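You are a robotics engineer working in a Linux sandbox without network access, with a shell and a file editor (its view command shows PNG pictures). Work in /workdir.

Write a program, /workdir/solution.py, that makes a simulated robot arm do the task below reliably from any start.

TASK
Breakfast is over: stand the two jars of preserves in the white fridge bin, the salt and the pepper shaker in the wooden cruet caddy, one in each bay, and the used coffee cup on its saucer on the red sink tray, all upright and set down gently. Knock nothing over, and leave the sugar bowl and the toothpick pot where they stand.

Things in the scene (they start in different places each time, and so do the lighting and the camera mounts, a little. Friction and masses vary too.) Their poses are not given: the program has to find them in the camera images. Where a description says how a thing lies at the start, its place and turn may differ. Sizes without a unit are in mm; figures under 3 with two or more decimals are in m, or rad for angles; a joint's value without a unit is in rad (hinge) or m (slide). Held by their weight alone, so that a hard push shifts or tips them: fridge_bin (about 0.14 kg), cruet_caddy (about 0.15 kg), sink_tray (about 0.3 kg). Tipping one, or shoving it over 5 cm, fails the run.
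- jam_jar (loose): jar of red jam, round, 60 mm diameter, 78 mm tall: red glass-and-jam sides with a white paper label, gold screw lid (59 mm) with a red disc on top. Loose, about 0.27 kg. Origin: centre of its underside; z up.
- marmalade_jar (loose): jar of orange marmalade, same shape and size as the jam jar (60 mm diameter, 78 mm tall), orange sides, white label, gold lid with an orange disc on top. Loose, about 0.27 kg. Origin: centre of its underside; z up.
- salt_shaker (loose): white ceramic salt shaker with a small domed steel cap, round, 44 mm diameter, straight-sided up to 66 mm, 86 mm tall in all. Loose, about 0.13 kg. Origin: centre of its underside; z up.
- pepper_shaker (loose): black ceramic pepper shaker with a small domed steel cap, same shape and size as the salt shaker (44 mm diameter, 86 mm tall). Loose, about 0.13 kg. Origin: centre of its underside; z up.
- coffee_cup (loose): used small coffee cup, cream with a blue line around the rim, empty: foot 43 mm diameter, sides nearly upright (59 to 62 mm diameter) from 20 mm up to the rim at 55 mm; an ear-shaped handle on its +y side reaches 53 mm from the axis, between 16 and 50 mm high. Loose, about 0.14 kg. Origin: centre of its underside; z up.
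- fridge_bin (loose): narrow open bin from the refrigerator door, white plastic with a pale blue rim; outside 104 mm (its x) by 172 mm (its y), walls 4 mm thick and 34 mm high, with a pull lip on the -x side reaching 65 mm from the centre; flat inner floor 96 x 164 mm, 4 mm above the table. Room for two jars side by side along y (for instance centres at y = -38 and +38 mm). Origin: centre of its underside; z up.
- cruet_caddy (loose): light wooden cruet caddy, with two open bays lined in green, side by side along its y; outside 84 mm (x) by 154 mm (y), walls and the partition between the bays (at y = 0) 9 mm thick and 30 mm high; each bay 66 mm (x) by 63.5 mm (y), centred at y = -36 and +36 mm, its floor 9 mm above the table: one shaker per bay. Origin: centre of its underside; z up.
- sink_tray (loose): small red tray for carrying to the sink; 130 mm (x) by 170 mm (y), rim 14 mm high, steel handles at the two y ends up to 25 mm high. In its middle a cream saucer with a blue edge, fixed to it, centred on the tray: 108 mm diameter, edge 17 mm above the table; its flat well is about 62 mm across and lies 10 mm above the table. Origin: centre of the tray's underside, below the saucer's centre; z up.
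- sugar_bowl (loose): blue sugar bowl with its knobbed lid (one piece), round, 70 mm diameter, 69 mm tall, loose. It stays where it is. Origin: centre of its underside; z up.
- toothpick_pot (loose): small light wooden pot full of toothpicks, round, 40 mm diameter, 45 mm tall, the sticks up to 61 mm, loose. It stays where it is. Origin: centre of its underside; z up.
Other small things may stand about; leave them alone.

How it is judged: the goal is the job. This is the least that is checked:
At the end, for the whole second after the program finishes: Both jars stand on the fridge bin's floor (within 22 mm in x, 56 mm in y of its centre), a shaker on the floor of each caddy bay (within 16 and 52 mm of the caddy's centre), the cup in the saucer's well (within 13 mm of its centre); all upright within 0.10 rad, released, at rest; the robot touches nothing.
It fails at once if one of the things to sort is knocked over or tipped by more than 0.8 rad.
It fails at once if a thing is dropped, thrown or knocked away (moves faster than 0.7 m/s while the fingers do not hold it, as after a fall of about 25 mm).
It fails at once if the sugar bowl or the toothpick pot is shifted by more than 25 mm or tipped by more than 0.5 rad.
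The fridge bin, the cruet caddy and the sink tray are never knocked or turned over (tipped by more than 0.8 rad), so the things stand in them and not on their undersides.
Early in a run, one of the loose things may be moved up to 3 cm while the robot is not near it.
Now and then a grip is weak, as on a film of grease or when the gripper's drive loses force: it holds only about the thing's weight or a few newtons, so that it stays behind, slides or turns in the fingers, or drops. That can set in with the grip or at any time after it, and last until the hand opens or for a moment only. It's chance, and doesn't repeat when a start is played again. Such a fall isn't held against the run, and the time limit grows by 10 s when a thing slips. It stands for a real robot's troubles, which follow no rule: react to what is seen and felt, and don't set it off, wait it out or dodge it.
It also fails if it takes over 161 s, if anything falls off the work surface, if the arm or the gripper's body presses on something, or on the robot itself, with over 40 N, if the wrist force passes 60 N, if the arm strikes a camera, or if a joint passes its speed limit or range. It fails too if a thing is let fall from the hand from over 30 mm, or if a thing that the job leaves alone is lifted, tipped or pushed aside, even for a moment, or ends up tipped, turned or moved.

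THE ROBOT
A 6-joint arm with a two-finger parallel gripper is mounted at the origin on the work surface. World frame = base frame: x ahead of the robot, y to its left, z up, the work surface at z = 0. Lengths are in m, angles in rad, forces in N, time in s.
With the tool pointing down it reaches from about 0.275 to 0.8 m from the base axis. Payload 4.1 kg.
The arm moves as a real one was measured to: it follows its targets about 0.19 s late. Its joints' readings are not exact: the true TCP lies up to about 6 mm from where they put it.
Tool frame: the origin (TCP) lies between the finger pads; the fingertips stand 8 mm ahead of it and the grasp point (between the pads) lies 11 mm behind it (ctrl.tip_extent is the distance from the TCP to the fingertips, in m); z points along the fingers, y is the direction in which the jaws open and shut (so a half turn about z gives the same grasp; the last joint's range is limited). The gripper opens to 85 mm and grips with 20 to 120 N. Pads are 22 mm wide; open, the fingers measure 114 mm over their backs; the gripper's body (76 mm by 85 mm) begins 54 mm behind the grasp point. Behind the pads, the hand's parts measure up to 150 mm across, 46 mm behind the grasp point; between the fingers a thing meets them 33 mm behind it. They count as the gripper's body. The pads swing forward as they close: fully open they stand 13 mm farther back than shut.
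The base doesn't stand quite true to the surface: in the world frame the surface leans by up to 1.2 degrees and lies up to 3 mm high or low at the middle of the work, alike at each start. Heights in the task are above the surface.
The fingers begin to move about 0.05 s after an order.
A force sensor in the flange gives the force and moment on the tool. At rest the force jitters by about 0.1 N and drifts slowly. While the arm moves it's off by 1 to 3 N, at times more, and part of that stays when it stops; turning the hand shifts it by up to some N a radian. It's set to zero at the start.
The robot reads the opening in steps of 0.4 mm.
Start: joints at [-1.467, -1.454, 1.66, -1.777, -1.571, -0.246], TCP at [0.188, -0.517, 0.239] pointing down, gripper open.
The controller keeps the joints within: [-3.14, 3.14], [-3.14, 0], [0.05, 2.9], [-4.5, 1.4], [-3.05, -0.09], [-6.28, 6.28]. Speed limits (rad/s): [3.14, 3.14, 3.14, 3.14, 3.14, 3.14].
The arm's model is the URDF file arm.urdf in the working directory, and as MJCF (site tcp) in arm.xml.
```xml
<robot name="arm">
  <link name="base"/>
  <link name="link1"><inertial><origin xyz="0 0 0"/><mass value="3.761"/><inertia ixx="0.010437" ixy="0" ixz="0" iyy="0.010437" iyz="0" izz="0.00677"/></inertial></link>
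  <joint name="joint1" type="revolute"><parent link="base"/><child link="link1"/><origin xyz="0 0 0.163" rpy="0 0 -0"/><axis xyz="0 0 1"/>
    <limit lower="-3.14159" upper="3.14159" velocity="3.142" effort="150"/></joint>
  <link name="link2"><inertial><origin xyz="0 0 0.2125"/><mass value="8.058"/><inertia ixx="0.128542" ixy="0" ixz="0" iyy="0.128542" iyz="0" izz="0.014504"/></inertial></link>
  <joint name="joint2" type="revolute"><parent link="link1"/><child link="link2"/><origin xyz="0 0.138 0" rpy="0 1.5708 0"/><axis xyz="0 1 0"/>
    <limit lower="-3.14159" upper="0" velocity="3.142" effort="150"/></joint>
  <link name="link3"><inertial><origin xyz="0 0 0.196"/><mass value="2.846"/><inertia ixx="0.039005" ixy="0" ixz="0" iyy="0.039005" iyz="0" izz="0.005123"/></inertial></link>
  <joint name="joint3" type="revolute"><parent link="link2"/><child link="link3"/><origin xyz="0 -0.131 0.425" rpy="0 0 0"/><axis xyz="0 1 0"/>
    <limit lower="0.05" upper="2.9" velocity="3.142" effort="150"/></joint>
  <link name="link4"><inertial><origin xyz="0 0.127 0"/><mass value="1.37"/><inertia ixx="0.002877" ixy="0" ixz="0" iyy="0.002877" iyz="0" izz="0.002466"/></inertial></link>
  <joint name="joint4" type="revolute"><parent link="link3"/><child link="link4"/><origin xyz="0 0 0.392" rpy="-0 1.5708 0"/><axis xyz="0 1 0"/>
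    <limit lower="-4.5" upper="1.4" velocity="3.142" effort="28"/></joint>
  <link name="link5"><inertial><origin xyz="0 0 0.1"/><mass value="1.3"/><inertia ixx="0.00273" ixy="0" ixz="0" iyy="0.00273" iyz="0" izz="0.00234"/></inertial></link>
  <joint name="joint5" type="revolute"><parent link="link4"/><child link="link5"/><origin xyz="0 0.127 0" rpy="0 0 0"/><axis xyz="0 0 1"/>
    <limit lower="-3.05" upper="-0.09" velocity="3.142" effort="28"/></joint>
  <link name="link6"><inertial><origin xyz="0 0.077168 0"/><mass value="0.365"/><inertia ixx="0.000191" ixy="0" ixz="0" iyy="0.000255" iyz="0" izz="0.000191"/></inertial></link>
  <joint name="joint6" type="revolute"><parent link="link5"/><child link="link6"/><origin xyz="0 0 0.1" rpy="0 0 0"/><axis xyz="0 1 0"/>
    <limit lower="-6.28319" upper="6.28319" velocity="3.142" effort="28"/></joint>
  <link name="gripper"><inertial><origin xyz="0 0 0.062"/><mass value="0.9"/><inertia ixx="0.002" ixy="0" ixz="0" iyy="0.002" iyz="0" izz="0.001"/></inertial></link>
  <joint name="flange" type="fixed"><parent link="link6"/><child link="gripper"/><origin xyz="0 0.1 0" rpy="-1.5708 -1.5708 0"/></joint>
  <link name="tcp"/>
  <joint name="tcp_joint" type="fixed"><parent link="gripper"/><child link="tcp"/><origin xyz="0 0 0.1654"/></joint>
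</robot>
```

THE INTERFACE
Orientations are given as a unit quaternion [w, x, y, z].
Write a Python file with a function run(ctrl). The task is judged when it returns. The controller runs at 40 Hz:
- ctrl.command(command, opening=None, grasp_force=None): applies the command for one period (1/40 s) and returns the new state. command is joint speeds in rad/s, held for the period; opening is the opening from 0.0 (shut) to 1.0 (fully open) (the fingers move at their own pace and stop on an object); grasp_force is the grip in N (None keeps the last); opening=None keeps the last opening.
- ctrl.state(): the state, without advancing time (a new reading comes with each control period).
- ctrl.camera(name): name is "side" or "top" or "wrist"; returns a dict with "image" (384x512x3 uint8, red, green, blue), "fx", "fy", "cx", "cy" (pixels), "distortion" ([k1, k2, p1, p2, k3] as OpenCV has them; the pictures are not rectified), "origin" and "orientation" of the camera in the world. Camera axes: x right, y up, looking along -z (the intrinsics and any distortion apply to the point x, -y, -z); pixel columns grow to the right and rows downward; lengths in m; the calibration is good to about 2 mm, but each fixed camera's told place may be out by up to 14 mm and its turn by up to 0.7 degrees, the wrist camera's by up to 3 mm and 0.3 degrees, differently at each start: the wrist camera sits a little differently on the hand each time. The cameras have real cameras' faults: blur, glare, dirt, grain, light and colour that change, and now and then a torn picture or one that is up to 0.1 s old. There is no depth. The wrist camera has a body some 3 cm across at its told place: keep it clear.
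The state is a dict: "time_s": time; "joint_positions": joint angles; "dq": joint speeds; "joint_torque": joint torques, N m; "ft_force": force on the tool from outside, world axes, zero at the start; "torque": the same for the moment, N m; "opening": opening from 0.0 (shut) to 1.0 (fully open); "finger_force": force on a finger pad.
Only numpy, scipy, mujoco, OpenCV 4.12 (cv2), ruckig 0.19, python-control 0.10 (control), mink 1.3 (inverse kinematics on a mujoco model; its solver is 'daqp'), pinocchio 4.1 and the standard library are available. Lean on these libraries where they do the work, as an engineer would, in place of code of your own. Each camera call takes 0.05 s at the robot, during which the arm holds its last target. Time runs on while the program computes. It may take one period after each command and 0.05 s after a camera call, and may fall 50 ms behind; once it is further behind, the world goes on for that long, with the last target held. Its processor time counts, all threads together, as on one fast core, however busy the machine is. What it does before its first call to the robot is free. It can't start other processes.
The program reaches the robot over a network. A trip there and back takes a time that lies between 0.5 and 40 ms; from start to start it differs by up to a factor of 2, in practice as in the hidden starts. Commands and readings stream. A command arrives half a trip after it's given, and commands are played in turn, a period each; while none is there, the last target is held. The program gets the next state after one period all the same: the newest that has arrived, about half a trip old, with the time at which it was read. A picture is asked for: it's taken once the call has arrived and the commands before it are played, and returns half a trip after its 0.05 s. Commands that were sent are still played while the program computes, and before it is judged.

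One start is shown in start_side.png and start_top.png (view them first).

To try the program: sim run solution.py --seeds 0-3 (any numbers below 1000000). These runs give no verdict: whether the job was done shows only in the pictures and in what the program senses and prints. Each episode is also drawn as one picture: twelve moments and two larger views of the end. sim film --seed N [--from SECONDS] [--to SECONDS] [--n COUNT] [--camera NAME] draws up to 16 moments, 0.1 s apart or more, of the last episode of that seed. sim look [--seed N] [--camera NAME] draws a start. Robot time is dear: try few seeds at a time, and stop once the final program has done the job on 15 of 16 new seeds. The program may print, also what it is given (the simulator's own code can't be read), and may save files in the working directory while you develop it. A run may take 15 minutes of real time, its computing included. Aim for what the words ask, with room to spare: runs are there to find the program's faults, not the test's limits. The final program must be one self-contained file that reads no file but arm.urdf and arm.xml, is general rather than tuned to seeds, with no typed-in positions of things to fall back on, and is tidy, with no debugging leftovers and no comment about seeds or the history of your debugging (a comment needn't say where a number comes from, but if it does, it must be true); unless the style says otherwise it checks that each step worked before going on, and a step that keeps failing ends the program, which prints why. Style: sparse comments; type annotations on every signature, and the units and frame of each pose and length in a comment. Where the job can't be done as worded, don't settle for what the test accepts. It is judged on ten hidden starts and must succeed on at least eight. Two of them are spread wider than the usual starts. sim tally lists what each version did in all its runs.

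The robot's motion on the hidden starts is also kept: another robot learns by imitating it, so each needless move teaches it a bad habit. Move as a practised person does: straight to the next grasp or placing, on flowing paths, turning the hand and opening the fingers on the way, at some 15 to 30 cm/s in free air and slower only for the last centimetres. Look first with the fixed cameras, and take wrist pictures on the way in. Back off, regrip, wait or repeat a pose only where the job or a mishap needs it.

View /workdir/start_side.png

View /workdir/start_top.png

```bash
cd /workdir; ls -la; cat arm.xml; sim --help; nproc; python -V
```

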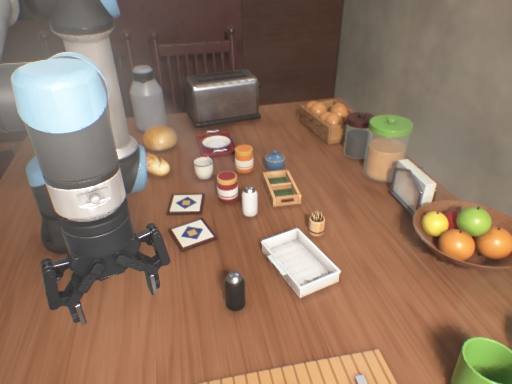

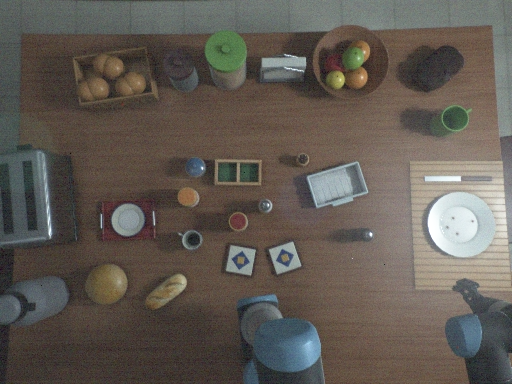

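```text
total 600
drwxr-xr-x  3 agent agent   4096 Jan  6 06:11 .
drwxr-xr-x 23 root  root    4096 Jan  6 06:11 ..
-rw-r--r--  1 agent agent   2853 Jan  1  1970 arm.urdf
-rw-r--r--  1 agent agent   1908 Jan  1  1970 arm.xml
drwxr-xr-x  2 agent agent   4096 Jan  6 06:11 pics
-rw-r--r--  1 agent agent 228722 Jan  1  1970 start_side.png
-rw-r--r--  1 agent agent 362770 Jan  1  1970 start_top.png
<mujoco model="arm">
  <compiler angle="radian" eulerseq="XYZ"/>
  <worldbody>
    <body name="link1" pos="0 0 0.163" euler="0 0 -0">
      <joint name="joint1" axis="0 0 1" range="-3.14159 3.14159" armature="2.92"/>
      <inertial pos="0 0 0" mass="3.761" fullinertia="0.010437 0.010437 0.00677 0 0 0"/>
      <body name="link2" pos="0 0.138 0" euler="0 1.5708 0">
        <joint name="joint2" axis="0 1 0" range="-3.14159 0" armature="2.92"/>
        <inertial pos="0 0 0.2125" mass="8.058" fullinertia="0.128542 0.128542 0.014504 0 0 0"/>
        <body name="link3" pos="0 -0.131 0.425" euler="0 0 0">
          <joint name="joint3" axis="0 1 0" range="0.05 2.9" armature="2.59"/>
          <inertial pos="0 0 0.196" mass="2.846" fullinertia="0.039005 0.039005 0.005123 0 0 0"/>
          <body name="link4" pos="0 0 0.392" euler="-0 1.5708 0">
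            <joint name="joint4" axis="0 1 0" range="-4.5 1.4" armature="0.302"/>
            <inertial pos="0 0.127 0" mass="1.37" fullinertia="0.002877 0.002877 0.002466 0 0 0"/>
            <body name="link5" pos="0 0.127 0" euler="0 0 0">
              <joint name="joint5" axis="0 0 1" range="-3.05 -0.09" armature="0.297"/>
              <inertial pos="0 0 0.1" mass="1.3" fullinertia="0.00273 0.00273 0.00234 0 0 0"/>
              <body name="link6" pos="0 0 0.1" euler="0 0 0">
                <joint name="joint6" axis="0 1 0" range="-6.28319 6.28319" armature="0.292"/>
                <inertial pos="0 0.077168 0" mass="0.365" fullinertia="0.000191 0.000255 0.000191 0 0 0"/>
                <body name="gripper" pos="0 0.1 0" euler="-1.5708 -1.5708 0">
                  <inertial pos="0 0 0.062" mass="0.9" diaginertia="0.002 0.002 0.001"/>
                  <site name="tcp" pos="0 0 0.1654"/>
                </body>
              </body>
            </body>
          </body>
        </body>
      </body>
    </body>
  </worldbody>
</mujoco>usage: sim [-h] {run,look,film,tally} ...

positional arguments:
  {run,look,film,tally}

options:
  -h, --help            show this help message and exit
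4
Python 3.13.15
```

```bash
cd /workdir; for c in run look film tally; do sim $c --help; done; ls pics; python -c "
import cv2
for n in ['side','top']:
    im=cv2.imread(f'start_{n}.png'); print(im.shape); cv2.imwrite(f'/tmp/{n}.png',cv2.resize(im,None,fx=3,fy=3,interpolation=cv2.INTER_CUBIC))
"; pip list 2>/dev/null; which gcc
```

View /tmp/top.png

View /tmp/side.png

```text
usage: sim run [-h] [--seeds SEEDS] [--film] program

positional arguments:
  program

options:
  -h, --help     show this help message and exit
  --seeds SEEDS
  --film
usage: sim look [-h] [--seed SEED] [--camera CAMERA]

options:
  -h, --help       show this help message and exit
  --seed SEED
  --camera CAMERA
usage: sim film [-h] [--seed SEED] [--from START] [--to STOP] [--n N]
                [--camera CAMERA]

options:
  -h, --help       show this help message and exit
  --seed SEED
  --from START
  --to STOP
  --n N
  --camera CAMERA
usage: sim tally [-h] [program]

positional arguments:
  program

options:
  -h, --help  show this help message and exit
(384, 512, 3)
(384, 512, 3)
which: no gcc in (/usr/local/sbin:/usr/local/bin:/usr/sbin:/usr/bin:/sbin:/bin)
```

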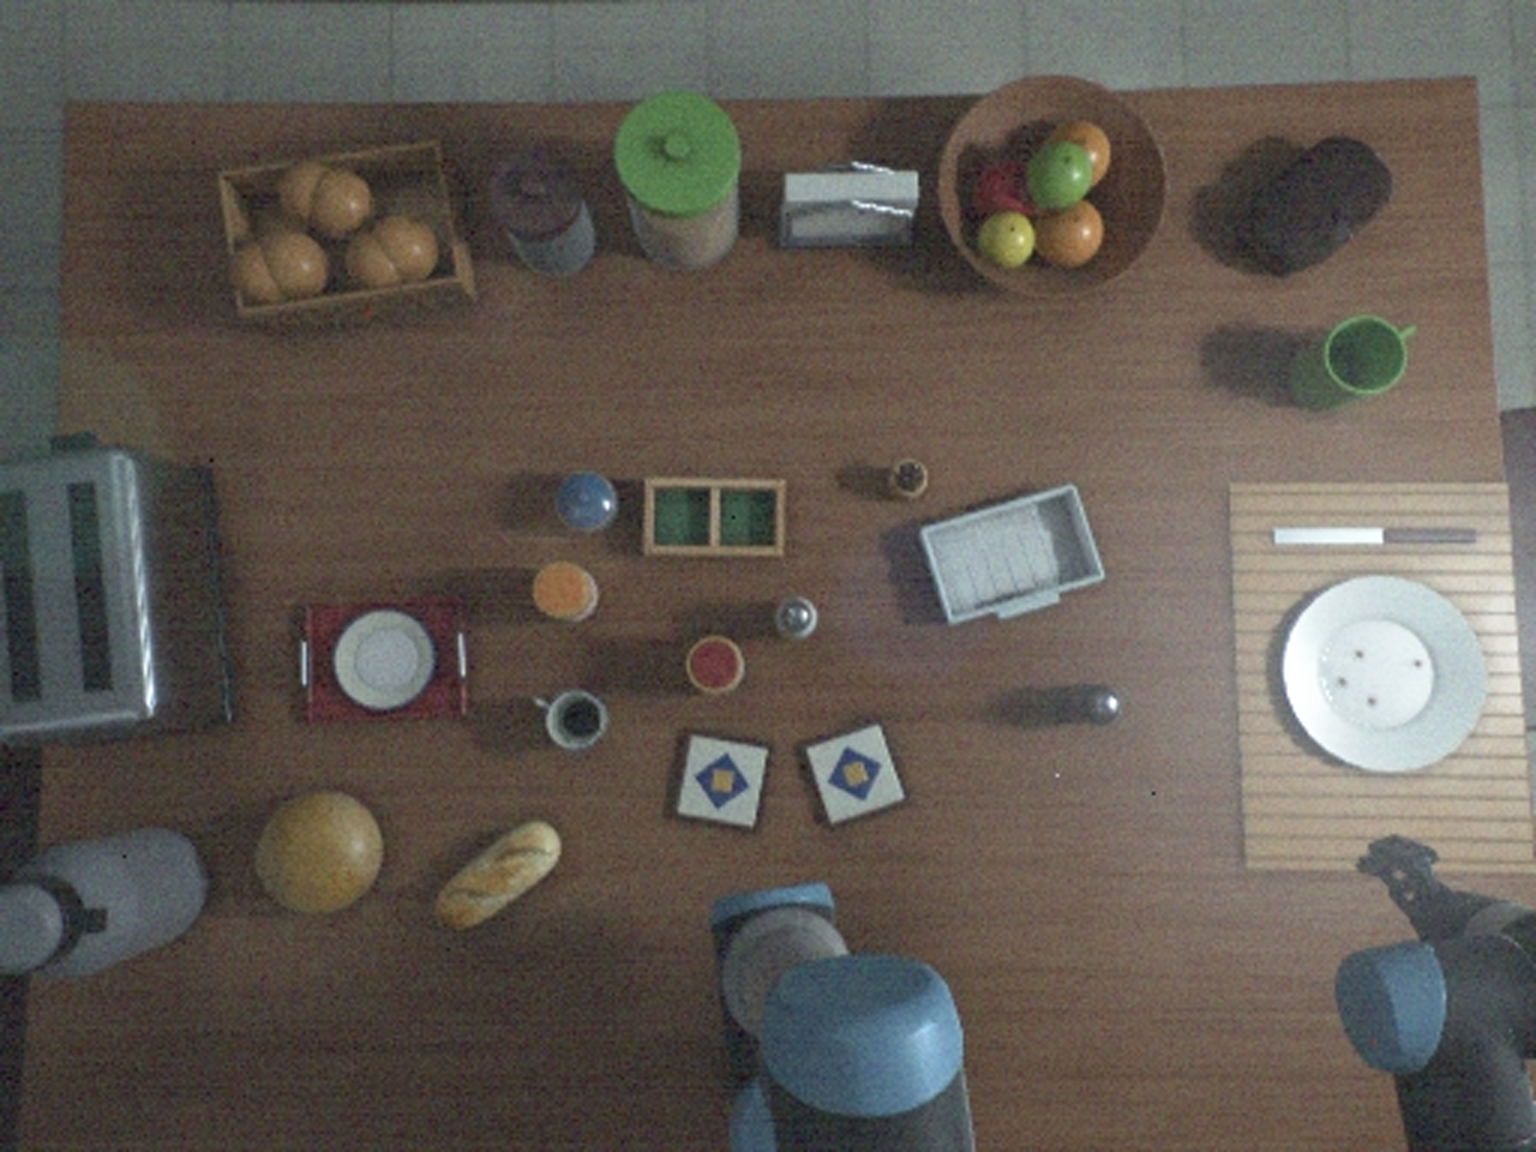

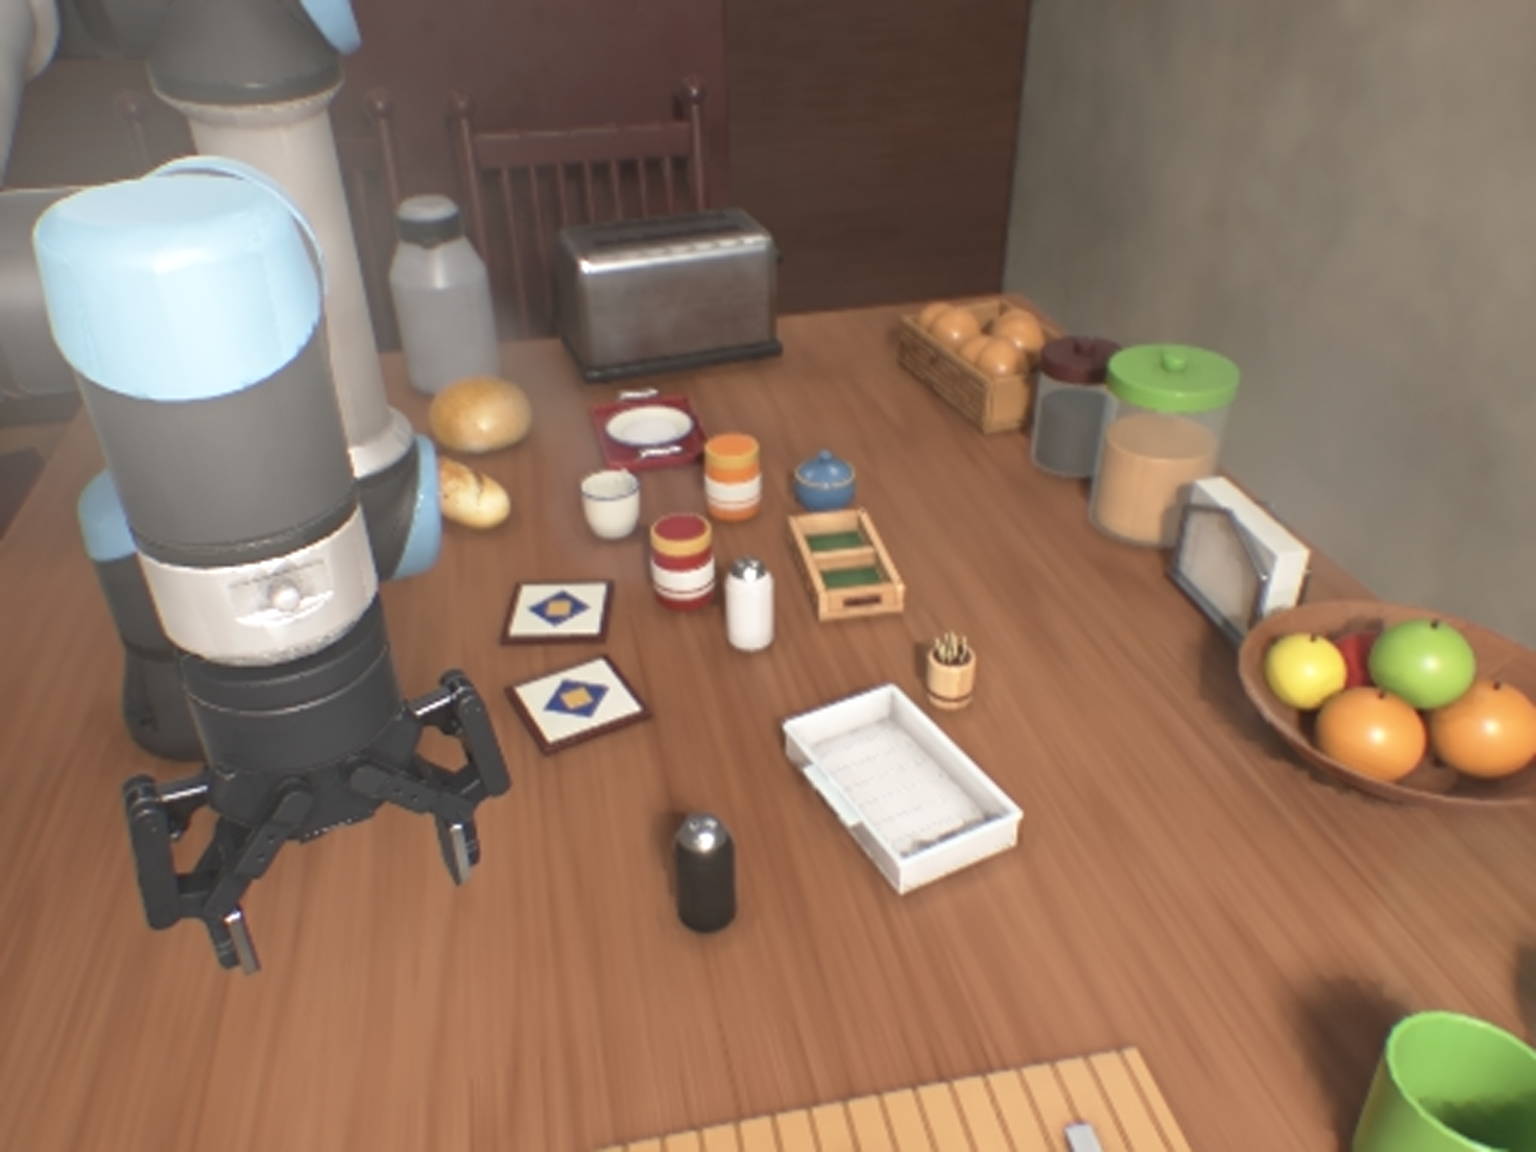

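```bash
cd /workdir; time sim look --seed 1; sim look --seed 1 --camera wrist; sim look --seed 2 --camera top; ls -la pics; python -c "
import cv2;import glob
for f in glob.glob('pics/*'): print(f,cv2.imread(f).shape)"
```

```text
picture: /workdir/pics/look_1.png
picture: /workdir/pics/look_2.png
picture: /workdir/pics/look_3.png
total 928
drwxr-xr-x 2 agent agent   4096 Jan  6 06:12 .
drwxr-xr-x 3 agent agent   4096 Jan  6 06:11 ..
-rw-r--r-- 1 agent agent 262402 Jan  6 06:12 look_1.png
-rw-r--r-- 1 agent agent 297655 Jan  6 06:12 look_2.png
-rw-r--r-- 1 agent agent 373047 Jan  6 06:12 look_3.png
pics/look_3.png (384, 512, 3)
pics/look_1.png (384, 512, 3)
pics/look_2.png (384, 512, 3)

real	0m6.048s
user	0m0.051s
sys	0m0.023s
```

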